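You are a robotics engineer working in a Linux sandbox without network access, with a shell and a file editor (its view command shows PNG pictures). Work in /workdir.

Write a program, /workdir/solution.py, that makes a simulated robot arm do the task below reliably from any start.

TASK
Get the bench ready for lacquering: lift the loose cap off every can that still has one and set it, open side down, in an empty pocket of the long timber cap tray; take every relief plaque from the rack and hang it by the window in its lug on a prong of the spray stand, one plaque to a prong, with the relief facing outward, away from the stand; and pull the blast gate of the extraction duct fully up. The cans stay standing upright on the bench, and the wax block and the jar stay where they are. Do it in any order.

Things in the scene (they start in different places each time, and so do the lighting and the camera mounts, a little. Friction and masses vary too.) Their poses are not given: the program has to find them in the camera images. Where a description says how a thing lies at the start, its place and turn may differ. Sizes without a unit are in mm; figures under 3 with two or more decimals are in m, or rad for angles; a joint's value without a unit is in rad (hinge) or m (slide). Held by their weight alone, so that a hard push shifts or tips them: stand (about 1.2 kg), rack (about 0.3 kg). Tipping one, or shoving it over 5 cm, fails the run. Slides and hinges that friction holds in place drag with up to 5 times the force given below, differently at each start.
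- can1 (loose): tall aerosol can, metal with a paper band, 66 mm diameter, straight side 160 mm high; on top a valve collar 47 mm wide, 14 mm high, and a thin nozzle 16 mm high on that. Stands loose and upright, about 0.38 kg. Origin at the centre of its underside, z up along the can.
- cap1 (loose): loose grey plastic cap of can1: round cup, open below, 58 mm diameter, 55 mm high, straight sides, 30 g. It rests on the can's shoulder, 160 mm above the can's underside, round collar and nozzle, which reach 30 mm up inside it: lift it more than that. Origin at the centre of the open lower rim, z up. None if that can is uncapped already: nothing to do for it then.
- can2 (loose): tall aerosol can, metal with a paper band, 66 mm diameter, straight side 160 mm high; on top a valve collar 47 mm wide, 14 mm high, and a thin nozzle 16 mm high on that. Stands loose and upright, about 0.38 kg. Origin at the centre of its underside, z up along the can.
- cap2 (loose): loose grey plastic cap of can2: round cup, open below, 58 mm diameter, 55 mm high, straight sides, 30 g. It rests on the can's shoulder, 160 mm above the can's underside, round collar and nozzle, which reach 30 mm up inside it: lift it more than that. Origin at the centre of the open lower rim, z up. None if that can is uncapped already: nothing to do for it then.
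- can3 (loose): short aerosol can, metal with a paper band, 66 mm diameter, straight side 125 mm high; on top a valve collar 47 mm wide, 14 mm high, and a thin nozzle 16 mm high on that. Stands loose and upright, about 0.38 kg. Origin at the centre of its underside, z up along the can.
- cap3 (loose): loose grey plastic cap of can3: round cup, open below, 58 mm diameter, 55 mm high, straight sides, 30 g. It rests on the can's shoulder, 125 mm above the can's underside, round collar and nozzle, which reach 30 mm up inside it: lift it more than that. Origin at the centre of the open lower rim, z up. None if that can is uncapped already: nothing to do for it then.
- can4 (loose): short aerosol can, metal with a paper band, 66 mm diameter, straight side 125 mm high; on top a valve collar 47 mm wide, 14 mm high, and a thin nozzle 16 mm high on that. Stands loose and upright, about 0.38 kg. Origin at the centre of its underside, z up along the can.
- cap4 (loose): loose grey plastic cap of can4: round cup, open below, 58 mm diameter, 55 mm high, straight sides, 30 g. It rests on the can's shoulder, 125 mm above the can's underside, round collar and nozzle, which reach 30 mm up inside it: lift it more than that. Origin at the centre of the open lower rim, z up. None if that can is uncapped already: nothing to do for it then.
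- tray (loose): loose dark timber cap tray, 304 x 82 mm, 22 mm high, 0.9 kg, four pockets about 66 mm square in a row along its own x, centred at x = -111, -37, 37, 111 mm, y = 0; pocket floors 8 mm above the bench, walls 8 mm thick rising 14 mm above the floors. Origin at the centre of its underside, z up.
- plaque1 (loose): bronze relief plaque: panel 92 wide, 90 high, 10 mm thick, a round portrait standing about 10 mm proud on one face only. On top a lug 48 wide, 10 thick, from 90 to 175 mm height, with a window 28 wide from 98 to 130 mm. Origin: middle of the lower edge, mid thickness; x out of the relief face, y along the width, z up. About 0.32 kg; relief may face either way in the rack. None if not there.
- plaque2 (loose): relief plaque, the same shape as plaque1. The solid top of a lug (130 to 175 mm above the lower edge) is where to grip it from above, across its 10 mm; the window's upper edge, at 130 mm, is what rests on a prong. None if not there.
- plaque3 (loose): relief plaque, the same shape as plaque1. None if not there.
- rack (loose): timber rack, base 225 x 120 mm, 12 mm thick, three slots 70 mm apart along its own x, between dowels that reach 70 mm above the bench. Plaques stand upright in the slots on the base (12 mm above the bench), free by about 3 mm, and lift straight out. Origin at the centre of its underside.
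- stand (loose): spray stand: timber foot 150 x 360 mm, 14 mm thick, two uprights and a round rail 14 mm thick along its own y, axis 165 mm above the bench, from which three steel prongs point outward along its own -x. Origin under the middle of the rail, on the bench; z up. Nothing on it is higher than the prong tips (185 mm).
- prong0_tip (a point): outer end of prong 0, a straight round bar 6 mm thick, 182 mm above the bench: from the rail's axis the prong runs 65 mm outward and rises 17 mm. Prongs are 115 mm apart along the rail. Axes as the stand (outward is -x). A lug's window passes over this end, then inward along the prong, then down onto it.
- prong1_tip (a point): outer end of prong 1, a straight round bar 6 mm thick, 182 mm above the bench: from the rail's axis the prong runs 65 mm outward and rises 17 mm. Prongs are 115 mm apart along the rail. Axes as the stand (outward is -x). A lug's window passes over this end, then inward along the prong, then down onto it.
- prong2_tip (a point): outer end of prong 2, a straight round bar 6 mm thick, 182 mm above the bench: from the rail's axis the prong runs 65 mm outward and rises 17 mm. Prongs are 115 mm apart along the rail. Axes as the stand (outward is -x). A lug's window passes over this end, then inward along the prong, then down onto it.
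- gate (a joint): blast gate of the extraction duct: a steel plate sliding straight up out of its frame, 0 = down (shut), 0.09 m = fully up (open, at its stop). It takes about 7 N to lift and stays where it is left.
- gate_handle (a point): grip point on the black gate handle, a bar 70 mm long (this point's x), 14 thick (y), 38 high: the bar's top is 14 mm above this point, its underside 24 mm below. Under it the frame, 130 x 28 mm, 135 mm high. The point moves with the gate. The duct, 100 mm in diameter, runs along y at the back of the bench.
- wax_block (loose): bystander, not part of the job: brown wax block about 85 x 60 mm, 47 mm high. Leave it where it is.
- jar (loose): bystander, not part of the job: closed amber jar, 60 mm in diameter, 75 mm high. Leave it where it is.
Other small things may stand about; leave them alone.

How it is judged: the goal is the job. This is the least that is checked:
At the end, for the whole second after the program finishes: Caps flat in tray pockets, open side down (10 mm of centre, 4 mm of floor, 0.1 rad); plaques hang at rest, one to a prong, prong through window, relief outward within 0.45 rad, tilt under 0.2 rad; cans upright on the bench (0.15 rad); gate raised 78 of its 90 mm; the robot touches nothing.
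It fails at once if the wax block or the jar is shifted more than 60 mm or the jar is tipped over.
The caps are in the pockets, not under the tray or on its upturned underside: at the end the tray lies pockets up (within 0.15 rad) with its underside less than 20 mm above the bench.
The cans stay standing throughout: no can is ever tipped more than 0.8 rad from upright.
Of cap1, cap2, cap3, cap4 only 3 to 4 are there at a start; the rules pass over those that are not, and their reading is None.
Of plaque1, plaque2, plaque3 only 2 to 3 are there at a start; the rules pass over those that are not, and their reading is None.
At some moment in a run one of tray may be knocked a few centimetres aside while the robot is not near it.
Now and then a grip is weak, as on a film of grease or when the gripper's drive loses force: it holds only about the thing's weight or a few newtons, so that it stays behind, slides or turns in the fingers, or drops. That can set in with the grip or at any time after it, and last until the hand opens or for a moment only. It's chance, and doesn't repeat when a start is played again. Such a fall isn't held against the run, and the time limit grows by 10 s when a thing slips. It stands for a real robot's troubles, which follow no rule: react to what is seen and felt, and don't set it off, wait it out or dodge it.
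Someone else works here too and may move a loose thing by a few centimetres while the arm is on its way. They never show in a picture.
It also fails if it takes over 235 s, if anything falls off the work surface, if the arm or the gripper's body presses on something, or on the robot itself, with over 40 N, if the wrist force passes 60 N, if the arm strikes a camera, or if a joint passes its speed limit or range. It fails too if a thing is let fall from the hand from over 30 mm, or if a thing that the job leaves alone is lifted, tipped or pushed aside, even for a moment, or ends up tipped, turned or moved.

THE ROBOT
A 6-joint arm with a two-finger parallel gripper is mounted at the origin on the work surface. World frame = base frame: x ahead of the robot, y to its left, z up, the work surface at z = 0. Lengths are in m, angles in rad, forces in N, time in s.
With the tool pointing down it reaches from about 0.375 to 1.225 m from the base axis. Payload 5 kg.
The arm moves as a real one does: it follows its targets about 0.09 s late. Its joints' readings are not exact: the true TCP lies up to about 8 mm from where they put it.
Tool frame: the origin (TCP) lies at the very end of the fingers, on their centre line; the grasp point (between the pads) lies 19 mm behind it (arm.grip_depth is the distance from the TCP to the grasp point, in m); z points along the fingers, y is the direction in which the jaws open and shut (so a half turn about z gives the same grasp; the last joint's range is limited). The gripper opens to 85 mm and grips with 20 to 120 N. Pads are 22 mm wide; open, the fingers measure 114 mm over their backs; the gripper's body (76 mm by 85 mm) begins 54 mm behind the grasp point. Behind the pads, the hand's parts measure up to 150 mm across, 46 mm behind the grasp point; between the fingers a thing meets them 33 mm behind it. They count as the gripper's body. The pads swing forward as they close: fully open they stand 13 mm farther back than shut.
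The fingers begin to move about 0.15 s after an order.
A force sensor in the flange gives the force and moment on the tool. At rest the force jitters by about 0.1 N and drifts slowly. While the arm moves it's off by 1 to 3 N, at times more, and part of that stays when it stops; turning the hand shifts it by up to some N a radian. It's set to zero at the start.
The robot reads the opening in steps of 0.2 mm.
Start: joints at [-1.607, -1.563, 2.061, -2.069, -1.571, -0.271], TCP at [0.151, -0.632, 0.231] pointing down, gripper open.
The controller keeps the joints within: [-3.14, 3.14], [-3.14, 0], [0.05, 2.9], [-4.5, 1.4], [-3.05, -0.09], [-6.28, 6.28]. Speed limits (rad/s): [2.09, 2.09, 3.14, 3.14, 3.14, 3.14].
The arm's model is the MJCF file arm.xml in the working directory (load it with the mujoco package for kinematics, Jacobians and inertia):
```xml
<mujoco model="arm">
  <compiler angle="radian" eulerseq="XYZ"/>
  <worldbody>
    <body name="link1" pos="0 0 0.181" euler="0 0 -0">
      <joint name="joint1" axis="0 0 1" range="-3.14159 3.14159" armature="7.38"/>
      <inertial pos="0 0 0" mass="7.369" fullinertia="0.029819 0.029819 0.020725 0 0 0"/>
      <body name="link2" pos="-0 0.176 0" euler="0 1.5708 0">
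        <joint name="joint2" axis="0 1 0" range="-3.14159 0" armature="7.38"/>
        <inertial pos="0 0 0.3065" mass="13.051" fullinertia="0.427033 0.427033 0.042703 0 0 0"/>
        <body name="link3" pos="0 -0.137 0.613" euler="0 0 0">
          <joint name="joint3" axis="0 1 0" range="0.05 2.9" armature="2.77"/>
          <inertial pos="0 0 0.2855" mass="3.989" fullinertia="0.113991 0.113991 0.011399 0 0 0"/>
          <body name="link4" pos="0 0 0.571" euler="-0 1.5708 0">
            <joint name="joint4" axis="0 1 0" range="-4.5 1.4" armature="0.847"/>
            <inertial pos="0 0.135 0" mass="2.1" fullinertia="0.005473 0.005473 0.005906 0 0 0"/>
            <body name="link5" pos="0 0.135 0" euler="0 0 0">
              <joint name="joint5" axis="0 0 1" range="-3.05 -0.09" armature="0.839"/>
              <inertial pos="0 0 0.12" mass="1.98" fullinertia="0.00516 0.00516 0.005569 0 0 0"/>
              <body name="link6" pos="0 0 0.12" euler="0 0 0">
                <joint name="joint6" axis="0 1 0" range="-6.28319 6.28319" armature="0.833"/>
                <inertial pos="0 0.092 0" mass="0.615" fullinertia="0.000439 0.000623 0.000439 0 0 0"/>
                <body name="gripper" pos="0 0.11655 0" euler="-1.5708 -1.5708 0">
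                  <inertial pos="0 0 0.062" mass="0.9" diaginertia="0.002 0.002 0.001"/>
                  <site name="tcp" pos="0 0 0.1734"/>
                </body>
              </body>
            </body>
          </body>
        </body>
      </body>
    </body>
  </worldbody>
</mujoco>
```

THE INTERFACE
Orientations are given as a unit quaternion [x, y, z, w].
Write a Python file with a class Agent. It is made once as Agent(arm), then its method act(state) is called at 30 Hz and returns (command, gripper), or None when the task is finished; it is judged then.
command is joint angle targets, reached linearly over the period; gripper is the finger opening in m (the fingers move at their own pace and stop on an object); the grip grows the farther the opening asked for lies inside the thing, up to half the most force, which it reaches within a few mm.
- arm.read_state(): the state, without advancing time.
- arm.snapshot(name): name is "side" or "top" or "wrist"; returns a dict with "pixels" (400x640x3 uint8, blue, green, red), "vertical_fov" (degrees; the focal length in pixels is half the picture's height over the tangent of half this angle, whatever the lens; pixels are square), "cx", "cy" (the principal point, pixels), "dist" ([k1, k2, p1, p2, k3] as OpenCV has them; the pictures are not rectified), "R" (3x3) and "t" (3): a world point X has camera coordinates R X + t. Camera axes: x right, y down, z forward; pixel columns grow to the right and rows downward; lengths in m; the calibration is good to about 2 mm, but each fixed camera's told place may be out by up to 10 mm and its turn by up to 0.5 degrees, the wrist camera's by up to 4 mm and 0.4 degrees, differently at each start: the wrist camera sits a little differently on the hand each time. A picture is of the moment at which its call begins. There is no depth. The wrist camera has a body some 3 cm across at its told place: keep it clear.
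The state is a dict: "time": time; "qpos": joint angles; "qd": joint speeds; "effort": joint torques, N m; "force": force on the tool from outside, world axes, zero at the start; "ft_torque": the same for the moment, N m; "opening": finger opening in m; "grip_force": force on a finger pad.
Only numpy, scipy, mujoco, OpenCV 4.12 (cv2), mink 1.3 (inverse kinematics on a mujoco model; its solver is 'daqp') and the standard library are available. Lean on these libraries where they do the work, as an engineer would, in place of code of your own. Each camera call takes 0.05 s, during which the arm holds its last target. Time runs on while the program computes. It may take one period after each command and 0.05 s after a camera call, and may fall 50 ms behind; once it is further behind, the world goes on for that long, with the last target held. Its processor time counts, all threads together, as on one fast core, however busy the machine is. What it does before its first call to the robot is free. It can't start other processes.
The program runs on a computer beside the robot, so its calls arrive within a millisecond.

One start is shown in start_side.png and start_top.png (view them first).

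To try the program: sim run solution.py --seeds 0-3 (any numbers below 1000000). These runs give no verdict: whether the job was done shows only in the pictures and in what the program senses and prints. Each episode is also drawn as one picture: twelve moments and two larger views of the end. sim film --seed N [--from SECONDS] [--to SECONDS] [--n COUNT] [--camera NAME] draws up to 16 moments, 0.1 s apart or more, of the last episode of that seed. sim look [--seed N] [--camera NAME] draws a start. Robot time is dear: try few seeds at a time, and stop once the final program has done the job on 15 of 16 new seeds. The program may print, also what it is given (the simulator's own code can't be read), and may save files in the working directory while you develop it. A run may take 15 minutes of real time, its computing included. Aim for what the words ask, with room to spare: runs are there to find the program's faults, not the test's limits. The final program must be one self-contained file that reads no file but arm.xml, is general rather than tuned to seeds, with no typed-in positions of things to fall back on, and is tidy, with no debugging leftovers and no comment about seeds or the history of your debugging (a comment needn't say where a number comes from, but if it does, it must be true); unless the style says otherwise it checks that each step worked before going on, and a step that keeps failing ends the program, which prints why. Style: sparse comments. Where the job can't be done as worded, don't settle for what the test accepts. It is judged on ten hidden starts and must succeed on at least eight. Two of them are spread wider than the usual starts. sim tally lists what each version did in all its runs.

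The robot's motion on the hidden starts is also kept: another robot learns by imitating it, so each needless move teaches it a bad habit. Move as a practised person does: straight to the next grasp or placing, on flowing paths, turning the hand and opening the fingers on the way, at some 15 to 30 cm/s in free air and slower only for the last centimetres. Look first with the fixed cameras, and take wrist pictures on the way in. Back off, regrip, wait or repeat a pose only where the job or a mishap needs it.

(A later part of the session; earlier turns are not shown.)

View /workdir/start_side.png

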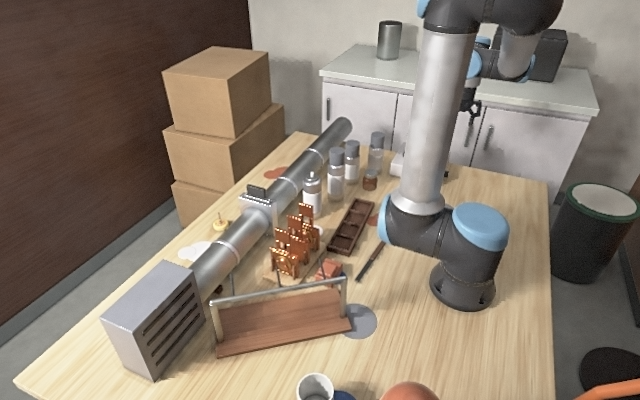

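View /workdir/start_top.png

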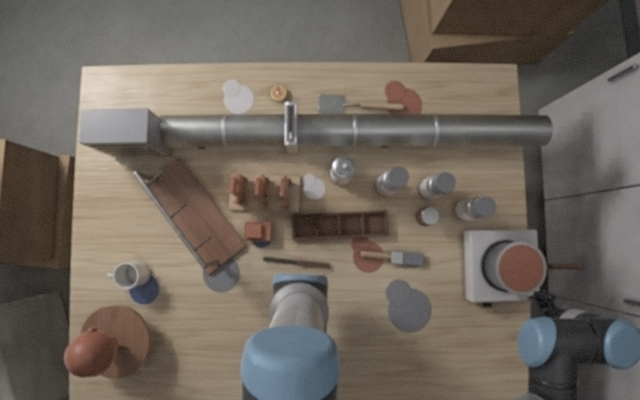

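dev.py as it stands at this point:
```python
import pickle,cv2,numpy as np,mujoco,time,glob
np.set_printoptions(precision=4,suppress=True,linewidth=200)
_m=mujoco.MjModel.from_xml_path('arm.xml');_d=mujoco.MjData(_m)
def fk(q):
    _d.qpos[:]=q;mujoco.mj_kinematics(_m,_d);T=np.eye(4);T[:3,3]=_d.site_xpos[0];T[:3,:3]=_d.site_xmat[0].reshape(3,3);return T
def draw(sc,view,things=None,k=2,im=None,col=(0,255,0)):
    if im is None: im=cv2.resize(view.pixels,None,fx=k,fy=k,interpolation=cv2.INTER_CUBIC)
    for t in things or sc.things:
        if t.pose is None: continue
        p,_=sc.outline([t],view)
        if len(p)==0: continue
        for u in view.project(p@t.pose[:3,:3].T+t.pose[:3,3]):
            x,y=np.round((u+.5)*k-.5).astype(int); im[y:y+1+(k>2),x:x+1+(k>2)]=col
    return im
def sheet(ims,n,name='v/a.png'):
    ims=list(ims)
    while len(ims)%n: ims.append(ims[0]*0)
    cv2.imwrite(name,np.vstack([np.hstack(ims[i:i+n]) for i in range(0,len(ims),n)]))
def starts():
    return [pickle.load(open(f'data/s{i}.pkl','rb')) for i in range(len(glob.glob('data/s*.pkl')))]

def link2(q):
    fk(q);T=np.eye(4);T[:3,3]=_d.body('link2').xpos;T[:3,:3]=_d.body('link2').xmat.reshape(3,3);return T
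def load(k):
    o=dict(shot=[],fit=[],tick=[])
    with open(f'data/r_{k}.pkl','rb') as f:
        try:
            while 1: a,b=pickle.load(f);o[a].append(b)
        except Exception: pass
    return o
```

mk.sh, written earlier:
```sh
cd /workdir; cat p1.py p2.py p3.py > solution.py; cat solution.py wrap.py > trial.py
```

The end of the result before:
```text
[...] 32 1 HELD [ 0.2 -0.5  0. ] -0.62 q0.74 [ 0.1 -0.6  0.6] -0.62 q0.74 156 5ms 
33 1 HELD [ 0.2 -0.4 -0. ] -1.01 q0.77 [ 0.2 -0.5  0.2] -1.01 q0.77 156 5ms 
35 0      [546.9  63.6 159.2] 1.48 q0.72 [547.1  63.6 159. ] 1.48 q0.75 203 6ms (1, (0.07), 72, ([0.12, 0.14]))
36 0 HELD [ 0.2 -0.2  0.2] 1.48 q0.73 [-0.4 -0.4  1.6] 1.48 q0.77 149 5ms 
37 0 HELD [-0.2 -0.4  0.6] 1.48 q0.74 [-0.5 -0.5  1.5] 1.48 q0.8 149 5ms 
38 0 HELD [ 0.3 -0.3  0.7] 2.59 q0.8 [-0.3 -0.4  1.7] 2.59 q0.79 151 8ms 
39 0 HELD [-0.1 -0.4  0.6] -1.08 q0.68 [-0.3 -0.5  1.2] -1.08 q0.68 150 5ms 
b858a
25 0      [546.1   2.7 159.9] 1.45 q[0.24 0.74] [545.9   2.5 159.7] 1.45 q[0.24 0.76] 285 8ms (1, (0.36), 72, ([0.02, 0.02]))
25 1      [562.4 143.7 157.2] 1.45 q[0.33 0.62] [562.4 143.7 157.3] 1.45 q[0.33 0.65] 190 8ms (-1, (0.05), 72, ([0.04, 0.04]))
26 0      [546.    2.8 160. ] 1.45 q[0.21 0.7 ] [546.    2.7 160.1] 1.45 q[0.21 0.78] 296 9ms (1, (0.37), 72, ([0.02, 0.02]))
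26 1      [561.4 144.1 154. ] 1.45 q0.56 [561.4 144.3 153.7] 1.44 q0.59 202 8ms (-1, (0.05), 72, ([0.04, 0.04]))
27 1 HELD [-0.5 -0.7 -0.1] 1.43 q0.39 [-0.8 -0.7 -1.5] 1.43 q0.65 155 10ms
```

```bash
cd /workdir; cat > grips.py <<'E'
from dev import *
import sys
for k in sys.argv[1:]:
    o=load(k);T=o['tick'];seg=[]
    for x in T+[None]:
        if x is not None and x['st']['grip_force']>.5 and 'release' not in x['where']: seg.append(x)
        elif seg:
            f=np.array([s['st']['grip_force'] for s in seg])
            if len(seg)>4: print(k,'t%.1f-%.1f'%(seg[0]['st']['time'],seg[-1]['st']['time']),'o%.0f'%(seg[2]['st']['opening']*1000),'WEAK' if f[3:].min()<14 else '    ',' '.join('%.0f'%v for v in f[::max(1,len(f)//22)]))
            seg=[]
E
python grips.py a0 b5d53 b858a b69bf be91e
```

```text
a0 t5.3-8.1 o57      35 41 41 41 41 41 41 41 41 41 41 41 41 41 41 41 41 41 41 41 41 41 41 41 41 41 41 41
a0 t11.5-14.4 o57      1 32 32 32 32 32 32 32 32 32 32 32 32 32 32 32 32 32 32 32 32 32 32 32 32 32 32 32
a0 t17.9-21.1 o57      39 46 46 46 46 46 46 46 46 46 46 46 46 46 46 46 46 46 46 46 46 46 46 46
a0 t27.5-30.6 o9      2 58 58 58 58 58 58 58 58 58 58 58 58 58 58 58 58 58 58 58 58 58 58
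a0 t33.6-39.0 o9      1 58 58 58 58 58 58 58 58 58 58 58 58 58 58 58 58 58 58 58 58 58 58
a0 t42.4-46.9 o9      1 57 56 56 56 56 56 56 56 56 56 56 56 56 56 56 56 56 56 56 56 56 56 56 56 56 57
a0 t50.7-51.9 o14      19 33 62 61 61 61 59 59 59 59 59 59 59 59 59 59 59 59 59 59 59 59 59 59 59 59 59 59 59 59 59 59 59 59 58
b5d53 t5.5-7.8 o57      60 64 64 64 64 64 64 64 64 62 53 45 37 32 27 24 23 21 21 20 20 20 20 20 20 20 20 20 20 20 20 20 20
b5d53 t11.1-13.8 o57      62 64 64 64 64 64 63 51 38 27 25 23 21 21 20 20 20 20 20 20 20 20 20 20 20 20
b5d53 t17.1-19.8 o57      1 61 61 61 61 61 57 45 35 28 24 22 21 21 20 20 20 20 20 20 20 20 20 20 20 20
b5d53 t23.7-24.2 o9 WEAK 2 59 59 59 59 59 44 15 9 8 7 6 5 4 4 6
b858a t5.0-8.9 o57      59 64 64 64 51 32 23 20 20 20 20 20 20 20 20 20 20 20 20 20 20 20 20
b858a t12.8-15.5 o57      61 64 64 64 64 64 62 50 39 31 26 23 21 21 20 20 20 20 20 20 20 20 20 20 20 20
b858a t19.1-21.7 o57      51 61 61 61 61 61 53 37 32 27 24 22 21 21 20 20 20 20 20 20 20 20 20 20 20
b858a t28.8-29.3 o9 WEAK 4 59 59 59 59 58 58 19 13 12 10 9 7 6 6 9
b858a t34.0-39.0 o8      1 38 38 38 38 34 31 28 26 24 23 22 22 21 21 20 22 19 19 19 19 19 19 19 19
b858a t42.4-42.9 o9 WEAK 59 59 59 59 59 30 14 10 10 8 7 6 5 5 5
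b69bf t4.5-8.0 o57      60 64 64 64 64 54 38 27 23 21 20 20 20 20 20 20 20 20 20 20 20 20 20 20 20 20
b69bf t11.4-13.9 o57      64 64 64 64 64 64 59 47 37 31 28 26 24 23 22 22 22 21 21 21 21 20 20 20 20
b69bf t17.3-20.0 o57      53 62 63 63 63 63 54 42 32 24 22 21 21 20 20 20 20 20 20 20 20 20 20 20 20 20
b69bf t30.0-34.4 o9      1 59 59 59 53 31 19 17 17 17 17 17 17 17 17 17 17 17 18 19 19 20 20 20 20 20
b69bf t37.9-42.6 o9      1 59 59 56 36 19 17 17 17 17 17 17 17 17 17 18 19 19 20 20 20 20 20
b69bf t46.6-50.6 o9      1 59 59 59 59 42 25 18 18 18 18 18 18 18 18 18 18 18 18 18 18 18 18 19
b69bf t54.5-56.7 o14      5 58 59 58 58 58 58 58 58 58 58 58 58 58 58 58 58 58 58 58 58 58 58 58 58 58 58 58 58 58 58 58 58
be91e t5.0-8.7 o57      53 63 63 63 62 45 31 24 21 20 20 20 20 20 20 20 20 20 20 20 20 20 20 20 20 20 20
be91e t12.1-14.9 o57      64 64 64 64 64 64 64 55 45 38 33 29 27 26 24 23 23 22 22 21 21 21 21 21 21 20 20
be91e t18.3-21.8 o57      49 58 58 58 58 46 34 27 24 22 21 21 20 20 20 20 20 20 20 20 20 20 20 20 20 20
be91e t25.1-27.7 o57      59 64 64 64 64 64 61 48 37 29 25 22 21 20 20 20 20 20 20 20 20 20 20 20 20
be91e t31.1-35.3 o9      7 58 58 58 54 33 19 17 17 16 17 17 16 16 16 16 17 18 19 19 19 20 20 20 20
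be91e t38.4-43.2 o9      60 59 59 59 42 22 18 18 18 18 18 18 18 18 18 18 18 18 19 19 19 20 20 20
be91e t47.4-49.1 o13      4 59 59 58 58 58 58 58 58 58 58 58 58 58 58 58 58 59 59 59 59 59 59 59 59 59 58
```

```bash
cd /workdir && cat p1.py p2.py
```

```bash
cd /workdir && cat p3.py; cat wrap.py mk.sh
```

```bash
cd /workdir && cat p4.py
```

```text
"""Uncaps the cans, hangs the plaques and opens the blast gate.

Things are found by fitting their known outlines to the pictures: roughly with
the fixed cameras, then closely with the wrist camera on the way in.
"""
import itertools
from collections import deque
from functools import cached_property

import cv2
import mink
import mujoco
import numpy as np
from scipy.linalg import eigvalsh
from scipy.ndimage import map_coordinates
from scipy.optimize import linear_sum_assignment
from scipy.spatial.transform import Rotation
from scipy.special import expit

cv2.setNumThreads(1)

DT = 1 / 30
STEP = 0.002  # spacing of the points along a model's edges
UP = np.array([0.0, 0.0, 1.0])
CAN_HEIGHTS = (0.125, 0.160)
CAP_HEIGHT = 0.055
POCKETS = (-0.111, -0.037, 0.037, 0.111)
POCKET_FLOOR = 0.008
RACK_FLOOR = 0.012
SLOT_PITCH = 0.070
PLAQUE_HEIGHT = 0.175
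PRONGS = (-0.115, 0.0, 0.115)
HANDLE_SHUT, HANDLE_OPEN = 0.174, 0.264  # height of the handle's top

ARM_FILE = 'arm.xml'
JOINT_SPEEDS = (2.09, 2.09, 3.14, 3.14, 3.14, 3.14)
FREE_SPEED, LIFT_SPEED, NEAR_SPEED, CREEP_SPEED = 0.28, 0.16, 0.09, 0.008
CAP_DEPTH, LUG_DEPTH, HANDLE_DEPTH = 0.036, 0.030, 0.030  # fingertips below the top of the thing
CAP_OPENING, CAP_RELEASE, LUG_OPENING = 0.080, 0.068, 0.036
LIGHT_GRIP, FIRM_GRIP = 20.0, 55.0  # a light grip slides before a jam can overload the wrist

# How far a fit may stray in x, y, z and in turning about them.
ROUND = (0.01, 0.01, 0.003, 0, 0, 0)
FLAT = (0.01, 0.01, 0.003, 0, 0, 0.05)


class Failure(Exception):
    pass


# ---------------------------------------------------------------- geometry

def frame(xyz=(0, 0, 0), yaw=0.0):
    c, s = np.cos(yaw), np.sin(yaw)
    T = np.eye(4)
    T[:2, :2] = [[c, -s], [s, c]]
    T[:3, 3] = xyz
    return T


def twist(d):
    T = frame(d[:3])
    T[:3, :3] = Rotation.from_rotvec(d[3:]).as_matrix()
    return T


def tool_frame(pose):
    """From (x, y, z, heading of the tool's x, pitch about the jaws' axis); no pitch points down."""
    return frame(pose[:3], pose[3]) @ twist((0, 0, 0, 0, pose[4], 0)) @ np.diag([1.0, -1.0, -1.0, 1.0])


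def apply(T, points):
    return np.asarray(points) @ T[:3, :3].T + T[:3, 3]


def heading(T):
    return np.arctan2(T[1, 0], T[0, 0])


def wrap(angle, period=2 * np.pi):
    return (angle + period / 2) % period - period / 2


def unit(v):
    return v / (np.linalg.norm(v, axis=-1, keepdims=True) + 1e-12)


def grid(*axes):
    return np.stack(np.meshgrid(*axes, indexing='ij'), -1).reshape(-1, len(axes)).astype(float)


def span(half, step):
    n = round(half / step)
    return np.arange(-n, n + 1) * step


def circle(radius, n):
    a = np.arange(n) * 2 * np.pi / n
    return radius * np.c_[np.cos(a), np.sin(a), np.zeros(n)]


def along(a, b, step):
    n = max(2, round(np.linalg.norm(b - a) / step))
    return a + (b - a) * ((np.arange(n) + 0.5) / n)[:, None], np.tile(unit(b - a), (n, 1))


class Shape:
    """Boxes (x0, x1, y0, y1, z0, z1), rods (end, end, radius) and coloured patches, in mm."""

    def __init__(self, boxes=(), rods=(), patches=None, rims=False):
        self.boxes = np.reshape(boxes, (-1, 3, 2)) / 1000
        self.rods = [(np.array(a) / 1000, np.array(b) / 1000, r / 1000) for a, b, r in rods]
        self.patches = {k: np.array(v) / 1000 for k, v in (patches or {}).items()}
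        edges = [(np.zeros((0, 3)), np.zeros((0, 3)))] + list(self.box_edges())
        for a, b, r in self.rods if rims else ():
            ring = circle(r, round(2 * np.pi * r / STEP))
            edges += [(ring + end, unit(np.cross(UP, ring))) for end in (a, b)]
        self.points, self.tangents = map(np.vstack, zip(*edges))

    def inside(self, p):
        return ((p[:, None] > self.boxes[..., 0]) & (p[:, None] < self.boxes[..., 1])).all(2).any(1)

    def box_edges(self):
        for box, k, i, j in itertools.product(self.boxes, range(3), (0, 1), (0, 1)):
            u, v = (k + 1) % 3, (k + 2) % 3
            ends = box.T.copy()
            ends[:, u], ends[:, v] = box[u, i], box[v, j]
            p, t = along(*ends, STEP)
            du, dv = np.eye(3)[u] * (i - 0.5) * 1e-3, np.eye(3)[v] * (j - 0.5) * 1e-3
            sharp = ~(self.inside(p + du - dv) | self.inside(p - du + dv) | self.inside(p + du + dv))
            yield p[sharp], t[sharp]

    def outline(self, eye):
        edges = [(self.points, self.tangents)]
        for a, b, r in self.rods:
            axis = unit(b - a)
            out = eye - a - axis * ((eye - a) @ axis)
            c = min(r / (np.linalg.norm(out) + 1e-9), 1.0)
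            side = np.cross(axis, unit(out)) * np.sqrt(1 - c * c)
            p, t = along(a, b, STEP)
            edges += [(p + r * (c * unit(out) + s * side), t) for s in (-1, 1)]
        return map(np.vstack, zip(*edges))

    def mjcf(self):
        def text(*v):
            return ' '.join(map(str, np.hstack(v)))
        geoms = [f'<geom type="box" pos="{text(b.mean(1))}" size="{text(np.ptp(b, axis=1) / 2)}"/>'
                 for b in self.boxes]
        geoms += [f'<geom type="cylinder" fromto="{text(a, b)}" size="{r}"/>' for a, b, r in self.rods]
        return '<body mocap="true">' + ''.join(geoms) + '</body>'


# A can's origin is at its shoulder, like its cap's; a short can's model sinks into the bench.
CAN = Shape(rods=[((0, 0, -160), (0, 0, 0), 33), ((0, 0, 0), (0, 0, 14), 23.5), ((0, 0, 14), (0, 0, 30), 6)],
            patches={'grey': np.vstack([circle(33, 8) + (0, 0, z) for z in (-45, -70, -95)]),
                     'shiny': np.vstack([circle(r, 10) + (0, 0, z) for r, z in ((7, 14), (15, 14), (33, 0), (33, -25))])}, rims=True)
CAP = Shape(rods=[((0, 0, 0), (0, 0, 55), 29)], rims=True,
            patches={'plain': np.vstack([circle(5, 5), circle(12, 9), circle(20, 14)]) + (0, 0, 55)})
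JAR = Shape(rods=[((0, 0, 0), (0, 0, 62), 30), ((0, 0, 62), (0, 0, 75), 26)], rims=True,
            patches={'grey': circle(16, 8) + (0, 0, 75)})
TRAY = Shape(boxes=[(-152, 152, -41, 41, 0, 8), (-152, 152, -41, -33, 8, 22), (-152, 152, 33, 41, 8, 22)] +
             [(x - 4, x + 4, -33, 33, 8, 22) for x in (-148, -74, 0, 74, 148)],
             patches={'dark': grid(span(148, 18.5), (-37, 37), [22])})
PLAQUE = Shape(boxes=[(-5, 5, -46, 46, 0, 90), (-5, 5, -24, 24, 90, 98), (-5, 5, -24, -14, 98, 130),
                      (-5, 5, 14, 24, 98, 130), (-5, 5, -24, 24, 130, 175)],
               patches={'bronze': np.vstack([grid([0], span(20, 8), [175]), grid([0], (-40, -32, 32, 40), [90]),
                                             grid((-5, 5), (-16, 0, 16), (140, 160)),
                                             grid((-5, 5), (-36, 0, 36), [80])])})
FOOT = Shape(boxes=[(-105, 45, -180, 180, 0, 14)],
             patches={'timber': grid((-95, -55, -15, 35), span(168, 42), [14])})
RAIL = Shape(rods=[((0, -168, 165), (0, 168, 165), 7)] + [((0, y, 165), (-65, y, 182), 3) for y in (-115, 0, 115)],
             patches={'grey': grid([0], span(150, 15), [172])})
FRAME = Shape(boxes=[(-65, 65, -17, -11, 0, 135), (-65, 65, 11, 17, 0, 135),
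                     (-65, -55, -11, 11, 0, 135), (55, 65, -11, 11, 0, 135)],
              patches={'grey': grid((-60, -50, 50, 60), (-14, 14), [135])})
HANDLE = Shape(boxes=[(-35, 35, -7, 7, -38, 0)],
               patches={'black': grid(span(30, 6), (-2, 2), [0])})
DUCT = Shape(rods=[((0, -700, 62), (0, 700, 62), 50)])
UPPER_ARM = Shape(rods=[((0, 0, -60), (0, 0, 660), 70)])
PALM = Shape(boxes=[(-38, 38, -43, 43, -135, -80)])
FINGER = Shape(boxes=[(-13, 13, 0, 9, -40, 1.5), (-10, 10, 2, 16, -40, -8), (-16, 16, 2, 42, -75, -36)])


class Thing:
    def __init__(self, shape):
        self.shape = shape
        self.pose = None

    @property
    def position(self):
        return self.pose[:3, 3]


def pad_setback(opening):
    return 0.057 - np.sqrt(0.057 ** 2 - (opening / 2 - 0.005) ** 2)


# ------------------------------------------------------------------ vision

class View:
    def __init__(self, shot, bench=None):
        self.pixels = shot['pixels']
        self.height, self.width = self.pixels.shape[:2]
        self.focal = self.height / 2 / np.tan(np.radians(shot['vertical_fov']) / 2)
        self.centre = np.array([shot['cx'], shot['cy']])
        self.dist = shot['dist']
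        self.extrinsic = frame(shot['t'])
        self.extrinsic[:3, :3] = shot['R']
        self.maps = {}
        self.bench = self.bench_tone() if bench is None else bench

    def bench_tone(self):
        uv = self.project(grid(span(0.9, 0.02) + 0.9, span(0.9, 0.02), [0]))
        red, yellow = (self.sample(t, uv[self.contains(uv)][None])[0] for t in self.tones[:2])
        wood = (yellow > 0.07) & (red < 0.22)
        return float(np.median(red[wood])), float(np.median(yellow[wood]))

    @property
    def eye(self):
        return -self.extrinsic[:3, :3].T @ self.extrinsic[:3, 3]

    def project(self, points):
        p = apply(self.extrinsic.astype(points.dtype), points)
        depth = np.maximum(p[..., 2], 1e-3)
        x, y = p[..., 0] / depth, p[..., 1] / depth
        k1, k2, p1, p2, k3 = map(float, self.dist)
        r = np.minimum(x * x + y * y, 2.0)
        gain = 1 + r * (k1 + r * (k2 + r * k3)) + 2 * p1 * y + 2 * p2 * x
        return (np.stack([x * gain + p2 * r, y * gain + p1 * r], -1) * float(self.focal)
                + self.centre.astype(points.dtype))

    def normals(self, points, tangents):
        uv = self.project(points)
        d = self.project(points + 1e-3 * tangents) - uv
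        return uv, unit(d)[:, ::-1] * (-1, 1)

    def contains(self, uv, border=4):
        return ((uv > border) & (uv < (self.width - border, self.height - border))).all(-1)

    @staticmethod
    def sample(image, uv):
        return cv2.remap(image, np.asarray(uv, np.float32), None, cv2.INTER_LINEAR)

    @cached_property
    def image(self):
        image = cv2.GaussianBlur(self.pixels.astype(np.float32), (0, 0), 0.7)
        return image * np.float32(130 / np.percentile(image[::8, ::8, 1], 65))

    @cached_property
    def tones(self):
        blue, green, red = cv2.split(cv2.log(self.image + 4))
        return red - green, green - blue, green - np.float32(np.log(130))

    @cached_property
    def tensor(self):
        """Edge strength, and its direction as a doubled angle."""
        gx, gy = (cv2.Sobel(self.image, cv2.CV_32F, *d, scale=1 / 8) for d in ((1, 0), (0, 1)))
        mix = np.array([[1, -0.5, 0], [0, 0.6, 0], [0, -0.5, 1], [1.5, -1.5, 0]], np.float32)
        gx, gy = cv2.transform(gx, mix), cv2.transform(gy, mix)
        xx, yy, xy = (cv2.transform(m, np.ones((1, 4), np.float32)) for m in (gx * gx, gy * gy, gx * gy))
        return xx + yy, xx - yy, 2 * xy

    def edge_map(self, blur):
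        if blur not in self.maps:
            power, c, s = self.tensor
            self.maps[blur] = cv2.GaussianBlur(cv2.merge([c / (power + 15), s / (power + 15)]), (0, 0), blur)
        return self.maps[blur]

    def colour(self, name):
        if name not in self.maps:
            red, yellow, light = self.tones
            warmth, redder = (red + yellow) / sum(self.bench), red - self.bench[0]
            rules = {
                'grey': lambda: (0.55 - warmth) * 10,
                'plain': lambda: np.minimum((0.55 - warmth) * 10, (12 - self.tensor[0]) / 4),
                'shiny': lambda: np.minimum((0.55 - warmth) * 10, (self.tensor[0] - 12) / 4),
                'wood': lambda: np.minimum(1.5 - np.abs(redder) * 40, (0.4 - np.abs(warmth - 1)) * 10),
                'dark': lambda: np.minimum((-0.4 - light) * 10, (warmth - 0.45) * 10),
                'black': lambda: np.minimum((-0.2 - light) * 8, (0.8 - warmth) * 6),
                'timber': lambda: np.minimum((redder - 0.07) * 50, (light + 0.9) * 10),
                'bronze': lambda: (redder - 0.15) * 25,
            }
            self.maps[name] = expit(rules[name]())
        return self.maps[name]


class Scene:
    """What is known of the bench, with ray casting to tell which outlines a camera can see."""

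    def __init__(self):
        self.cans = [Thing(CAN) for _ in range(4)]
        self.caps = [Thing(CAP) for _ in range(4)]
        self.plaques = [Thing(PLAQUE) for _ in range(3)]
        self.tray, self.jar = Thing(TRAY), Thing(JAR)
        self.rail, self.foot = Thing(RAIL), Thing(FOOT)
        self.frame, self.handle, self.duct = Thing(FRAME), Thing(HANDLE), Thing(DUCT)
        self.upper_arm = Thing(UPPER_ARM)
        self.hand = [Thing(PALM), Thing(FINGER), Thing(FINGER)]
        self.things = [*self.cans, *self.caps, *self.plaques, self.tray, self.jar, self.rail, self.foot,
                       self.frame, self.handle, self.duct, self.upper_arm, *self.hand]
        bodies = ''.join(t.shape.mjcf() for t in self.things)
        self.model = mujoco.MjModel.from_xml_string(f'<mujoco><worldbody>{bodies}</worldbody></mujoco>')
        self.data = mujoco.MjData(self.model)

    def place_hand(self, tool, opening):
        self.hand[0].pose = tool
        for finger, yaw in zip(self.hand[1:], (0, np.pi)):
            finger.pose = tool @ frame(yaw=yaw) @ frame((0, opening / 2, -pad_setback(opening)))

    def visible(self, view, points):
        for i, thing in enumerate(self.things):
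            pose = frame((0, 0, -9)) if thing.pose is None else thing.pose
            self.data.mocap_pos[i] = pose[:3, 3]
            mujoco.mju_mat2Quat(self.data.mocap_quat[i], pose[:3, :3].ravel())
        mujoco.mj_kinematics(self.model, self.data)
        seen = view.contains(view.project(points)) & (points[:, 2] > -0.008)
        rays = points[seen] - view.eye
        n = len(rays)
        if n:
            hit = np.zeros(n)
            mujoco.mj_multiRay(self.model, self.data, view.eye, unit(rays).ravel(), None, True, -1,
                               np.zeros(n, np.int32), hit, None, n, 3.0)
            seen[seen] = (hit < 0) | (hit > np.linalg.norm(rays, axis=1) - 0.003)
        return seen

    def outline(self, group, view, spacing=3.5):
        """Visible edge points and their tangents, in the frame of the group's first thing."""
        points, tangents = [], []
        for thing in group:
            p, t = thing.shape.outline(apply(np.linalg.inv(thing.pose), view.eye))
            points.append(apply(thing.pose, p))
            tangents.append(t @ thing.pose[:3, :3].T)
        points, tangents = np.vstack(points), np.vstack(tangents)
        length = np.linalg.norm(view.project(points + STEP * tangents) - view.project(points), axis=1)
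        keep = np.diff(np.minimum(length / spacing, 1).cumsum().astype(int), prepend=0) > 0
        keep[keep] = self.visible(view, points[keep])
        home = np.linalg.inv(group[0].pose)
        return apply(home, points[keep]), tangents[keep] @ home[:3, :3].T

    def score(self, group, view, offsets, blur=1.5, budget=120):
        """Edge and colour agreement for each (x, y, z, yaw) offset of the group."""
        pose, home = group[0].pose, np.linalg.inv(group[0].pose)
        points, tangents = self.outline(group, view)
        every = max(1, round(len(points) / budget))
        points, tangents = points[::every], tangents[::every]
        patches = []
        for thing in group:
            for name, patch in thing.shape.patches.items():
                patch = apply(thing.pose, patch)
                patch = patch[self.visible(view, patch)]
                if len(patch):
                    patches.append((view.colour(name), apply(home, patch)))
        total = np.zeros(len(offsets))
        if len(points) < 10:
            return total
        for yaw in np.unique(offsets[:, 3]):
            rows = offsets[:, 3] == yaw
            turned = pose @ frame(yaw=yaw)
            shift = (offsets[rows, :3] @ pose[:3, :3].T)[:, None].astype(np.float32)
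            world = apply(turned, points)
            nx, ny = view.normals(world, tangents @ turned[:3, :3].T)[1].T
            edge = view.sample(view.edge_map(blur), view.project(world.astype(np.float32) + shift))
            total[rows] = (edge[..., 0] @ (nx * nx - ny * ny) + edge[..., 1] @ (2 * nx * ny)) / len(points)
            for image, patch in patches:
                uv = view.project(apply(turned, patch).astype(np.float32) + shift)
                total[rows] += 0.5 * view.sample(image, uv).mean(1) / len(patches)
        return total

    @staticmethod
    def move(group, pose):
        change = pose @ np.linalg.inv(group[0].pose)
        for thing in group:
            thing.pose = change @ thing.pose

    def search(self, group, views, offsets, blur=1.5):
        total = sum(self.score(group, view, offsets, blur) for view in views)
        best = offsets[total.argmax()]
        self.move(group, group[0].pose @ frame(best[:3], best[3]))
        return total.max() / len(views)

    def refine(self, group, view, slack, reaches=(6, 3, 2, 2)):
        """Pull the group onto the picture's edges; returns how well it then matches, 0 to 1."""
        points, tangents = self.outline(group, view)
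        if len(points) < 20:
            return 0.0
        pose, quality = align(view, group[0].pose, points, tangents, slack, reaches)
        self.move(group, pose)
        return quality


def align(view, start, points, tangents, slack, reaches):
    """Robust fit of edge points to a picture; slack is the prior spread of each of the six freedoms.

    The quality blends the matched share of the outline with that share in its worst direction.
    """
    free = np.flatnonzero(slack)
    prior = np.diag(10.0 / np.asarray(slack, float)[free] ** 2)
    shift = np.zeros(6)
    for reach in reaches:
        pose = start @ twist(shift)
        uv, normal = view.normals(apply(pose, points), tangents @ pose[:3, :3].T)
        steps = span(reach + 1, 0.5)
        profile = view.sample(view.image, uv[:, None] + normal[:, None] * steps[:, None])
        slope = profile[:, 2:] - profile[:, :-2]
        slope = np.sqrt(slope.mean(2) ** 2 + 16 * slope.var(2))
        middle = slope[:, 1:-1]
        peaks = (middle >= slope[:, :-2]) & (middle > slope[:, 2:])
        merit = peaks * middle / (middle + 8) * np.exp(-0.5 * (steps[2:-2] / reach) ** 2)
        rows, k = np.arange(len(points)), merit.argmax(1) + 1
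        before, peak, after = slope[rows, k - 1], slope[rows, k], slope[rows, k + 1]
        gap = steps[k + 1] + 0.25 * np.clip((after - before) / (2 * peak - before - after + 1e-6), -1, 1)
        strength = peaks.any(1) * peak ** 2 / (peak ** 2 + 9)
        nudged = np.array([apply(start @ twist(shift + 1e-4 * np.eye(6)[i]), points) for i in free])
        jac = ((view.project(nudged) - uv) * normal).sum(2).T / 1e-4
        d = np.zeros(len(free))
        for scale in np.geomspace(1.5 * reach, reach / 2.5, 6):
            weighted = jac.T * (strength / (1 + ((gap - jac @ d) / scale) ** 2) ** 2)
            d = np.linalg.solve(weighted @ jac + prior, weighted @ gap - prior @ shift[free])
        shift[free] += d
    matched = strength * (np.abs(gap - jac @ d) < 1.3)
    worst = eigvalsh((normal.T * matched) @ normal, normal.T @ normal + 4 * np.eye(2))[0]
    return start @ twist(shift), float(np.sqrt(max(worst, 0) * matched.mean()))


def wrist_correction(view, tool, opening):
    """Shift, in the tool frame, that brings the modelled fingertips onto the pictured ones."""
    y, z = opening / 2, -pad_setback(opening)
    edges = []
    for s in (-1, 1):
        corners = np.array([(0.011, s * (y + 0.007), z), (0.011, s * y, z),
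                            (-0.011, s * y, z), (-0.011, s * y, z - 0.02)])
        edges += [along(a, b, 0.001) for a, b in zip(corners, corners[1:])]
    points, tangents = map(np.vstack, zip(*edges))
    nx, ny = view.normals(apply(tool, points), tangents @ tool[:3, :3].T)[1].T
    shifts = grid(*[span(0.007, 0.001)] * 3)
    edge = view.sample(view.edge_map(1.5), view.project(apply(tool, points + shifts[:, None])))
    best = shifts[(edge[..., 0] @ (nx * nx - ny * ny) + edge[..., 1] @ (2 * nx * ny)).argmax()]
    pose, quality = align(view, tool @ frame(best), points, tangents, (0.005, 0.005, 0.005, 0, 0, 0), (3, 2, 2))
    return np.linalg.inv(tool) @ pose, quality


class Survey:
    """Rough poses of everything on the bench, from the two fixed cameras."""

    def __init__(self, scene, top, side):
        self.scene, self.top, self.side = scene, top, side
        self.views = top, side
        xs, ys = np.arange(0.1, 1.1, 0.005), span(0.9, 0.005)
        self.floor = grid(xs, ys, [0]).reshape(len(xs), len(ys), 3)
        wood = cv2.morphologyEx(np.uint8(self.tint(top, 'wood', self.floor) > 0.5), cv2.MORPH_OPEN, np.ones((7, 7)))
        _, labels, stats, _ = cv2.connectedComponentsWithStats(wood)
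        large = 1 + np.flatnonzero(stats[1:, cv2.CC_STAT_AREA] > 0.08 * wood.sum())
        hull = cv2.convexHull(cv2.findNonZero(np.uint8(np.isin(labels, large))))
        bench = cv2.erode(cv2.fillConvexPoly(np.zeros_like(wood), hull, 1), np.ones((19, 19))) > 0
        self.bench = bench & (np.linalg.norm(self.floor, axis=2) > 0.3)

    @staticmethod
    def tint(view, colour, points):
        return map_coordinates(view.colour(colour), np.moveaxis(view.project(points), -1, 0)[::-1], order=1)

    def spots(self, z, *tests):
        """Places at height z that pass every test (view, colour, offset from the place)."""
        spots = self.floor[self.bench] + z * UP
        for view, colour, offset in tests:
            spots = spots[self.tint(view, colour, spots + offset) > 0.2]
        return spots

    def before_duct(self, spots):
        return spots[apply(np.linalg.inv(self.scene.duct.pose), spots)[:, 0] < -0.065]

    def slab(self, colour, z, size, yaws):
        """Frame of the rectangle of this size and colour that stands out best."""
        image = self.tint(self.top, colour, self.floor + z * UP)
        axis = span(max(size) / 2 + 0.05, 0.005)
        cells = grid(axis, axis, [0])
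        options = []
        for yaw in yaws:
            outside = (np.abs(apply(frame(yaw=-yaw), cells)[:, :2]) - np.array(size) / 2).max(1)
            core, border = outside < 0, (outside > 0) & (outside < 0.02)
            kernel = np.float32(core / core.sum() - 0.7 * border / border.sum()).reshape(len(axis), -1)
            match = cv2.filter2D(image, -1, kernel, borderType=cv2.BORDER_CONSTANT)[self.bench]
            options.append((match.max(), frame(self.floor[self.bench][match.argmax()], yaw)))
        return best_of(options)

    def scan(self, group, spots, yaws=(0.0,)):
        """Rows (x, y, z, yaw, score) for the group standing at each of the spots."""
        rows = [np.zeros((0, 5))]
        tiles, member = np.unique(np.round(spots[:, :2] / 0.15), axis=0, return_inverse=True)
        for tile, yaw in itertools.product(range(len(tiles)), yaws):
            here = spots[member.ravel() == tile]
            self.scene.move(group, frame(here.mean(0), yaw))
            offsets = np.c_[apply(np.linalg.inv(group[0].pose), here), np.zeros(len(here))]
            scores = np.dot((0.6, 0.4), [self.scene.score(group, view, offsets, 1.0, 80) for view in self.views])
            rows.append(np.c_[here, np.full(len(here), yaw), scores])
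        return np.vstack(rows)

    def settle(self, group, rows, name):
        if not len(rows):
            raise Failure(f'the {name} is not to be seen')
        best = rows[rows[:, 4].argmax()]
        self.scene.move(group, frame(best[:3], best[3]))
        return best[4]

    def register(self, group):
        """Shift the side camera so that it agrees with the top one about this group."""
        pose = group[0].pose
        self.scene.search(group, [self.side], grid(span(0.03, 0.003), span(0.03, 0.003), [0], [0]))
        self.side.extrinsic = self.side.extrinsic @ frame(group[0].position - pose[:3, 3])
        self.scene.move(group, pose)

    def polish(self, group, pose):
        for thing in group:
            thing.pose = pose
        nearby = grid(span(0.012, 0.004), span(0.012, 0.004), [0], span(0.06, 0.03))
        score = self.scene.search(group, [self.top], nearby)
        self.scene.refine(group, self.top, (0.01, 0.01, 0, 0, 0, 0.05), (2, 2))
        return score, group[0].pose

    def everything(self):
        scene = self.scene
        half_turn = np.arange(0, np.pi, np.pi / 24)
        self.polish([scene.tray], self.slab('dark', 0.02, (0.304, 0.082), half_turn))
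        foot = self.slab('timber', 0.014, (0.15, 0.36), half_turn)
        stand, origin = [scene.rail, scene.foot], frame((-FOOT.boxes[0, 0].mean(), 0, 0))
        scene.move(stand, best_of([self.polish(stand, foot @ frame(yaw=yaw) @ origin) for yaw in (0, np.pi)]))
        self.register(stand)
        self.gate()
        self.plaques()
        self.register([scene.tray])
        self.cans()
        self.jar()

    def gate(self):
        scene = self.scene
        duct = self.slab('grey', 0.062, (0.1, 0.9), span(0.06, 0.02))
        height = HANDLE_SHUT + 0.012
        spots = self.spots(height, (self.top, 'grey', 0))
        spots = spots[np.abs(apply(np.linalg.inv(duct), spots)[:, 0]) < 0.02]
        scene.handle.pose, scene.frame.pose = frame(height * UP), frame()
        group = [scene.handle, scene.frame]
        self.settle(group, self.scan(group, spots, [heading(duct)]), 'gate')
        scene.duct.pose = scene.frame.pose

    def plaques(self):
        scene, first = self.scene, self.scene.plaques[0]
        first.pose = frame()
        spots = self.spots(RACK_FLOOR, (self.side, 'bronze', 0.155 * UP), (self.top, 'timber', 0.17 * UP),
                           (self.top, 'timber', 0.08 * UP))
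        rows = self.scan([first], self.before_duct(spots), np.arange(0, np.pi, np.pi / 10))
        standard = self.settle([first], rows, 'rack')
        scene.search([first], self.views, grid(span(0.004, 0.002), span(0.006, 0.003), [0], span(0.16, 0.04)), 1.0)
        offsets = grid(span(0.009, 0.003), span(0.021, 0.003), [0], span(0.08, 0.08))
        taken = [0]
        for plaque in scene.plaques[1:]:
            options = []
            for slot in set(range(max(taken) - 2, min(taken) + 3)) - set(taken):
                plaque.pose = first.pose @ frame((slot * SLOT_PITCH, 0, 0))
                score = scene.search([plaque], self.views, offsets, 1.0)
                options.append((score, (score, slot, plaque.pose)))
            score, slot, plaque.pose = best_of(options)
            taken.append(slot)
            if score < 0.65 * standard:
                plaque.pose = None
                break

    def cans(self):
        scene = self.scene
        can, cap = scene.cans[0], scene.caps[0]
        rows = []
        for height, capped in itertools.product(CAN_HEIGHTS, (True, False)):
            can.pose = cap.pose = None
            lid = (CAP_HEIGHT if capped else 0.014) * UP
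            spots = self.spots(height, (self.top, 'grey', -0.06 * UP), (self.side, 'grey', 0.02 * UP),
                               *[(self.top, 'grey', lid + offset) for offset in circle(0.015, 4)])
            spots = spots[self.side.contains(self.side.project(spots * (1, 1, 0)))]
            spots = spots[scene.visible(self.side, spots + 0.06 * UP)]
            can.pose, cap.pose = frame(), frame() if capped else None
            found = self.scan([can, cap] if capped else [can], self.before_duct(spots))
            rows.append(np.c_[found, np.full(len(found), capped)])
        rows = np.vstack(rows)
        for can, cap in zip(scene.cans, scene.caps):
            can.pose = frame()
            self.settle([can], rows, 'last can')
            cap.pose = can.pose if rows[rows[:, 4].argmax(), 5] else None
            near = np.linalg.norm(rows[:, :2] - can.position[:2], axis=1) < 0.06
            rows = rows[~near]

    def jar(self):
        jar = self.scene.jar
        jar.pose = frame()
        spots = self.spots(0, (self.side, 'grey', 0.075 * UP),
                           *[(self.top, 'grey', 0.075 * UP + offset) for offset in circle(0.012, 4)])
        for can in self.scene.cans:
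            spots = spots[np.linalg.norm((spots - can.position)[:, :2], axis=1) > 0.06]
        rows = self.scan([jar], self.before_duct(spots))
        jar.pose = frame(rows[rows[:, 4].argmax(), :3]) if len(rows) else None


def best_of(options):
    return max(options, key=lambda option: option[0])[1]
```

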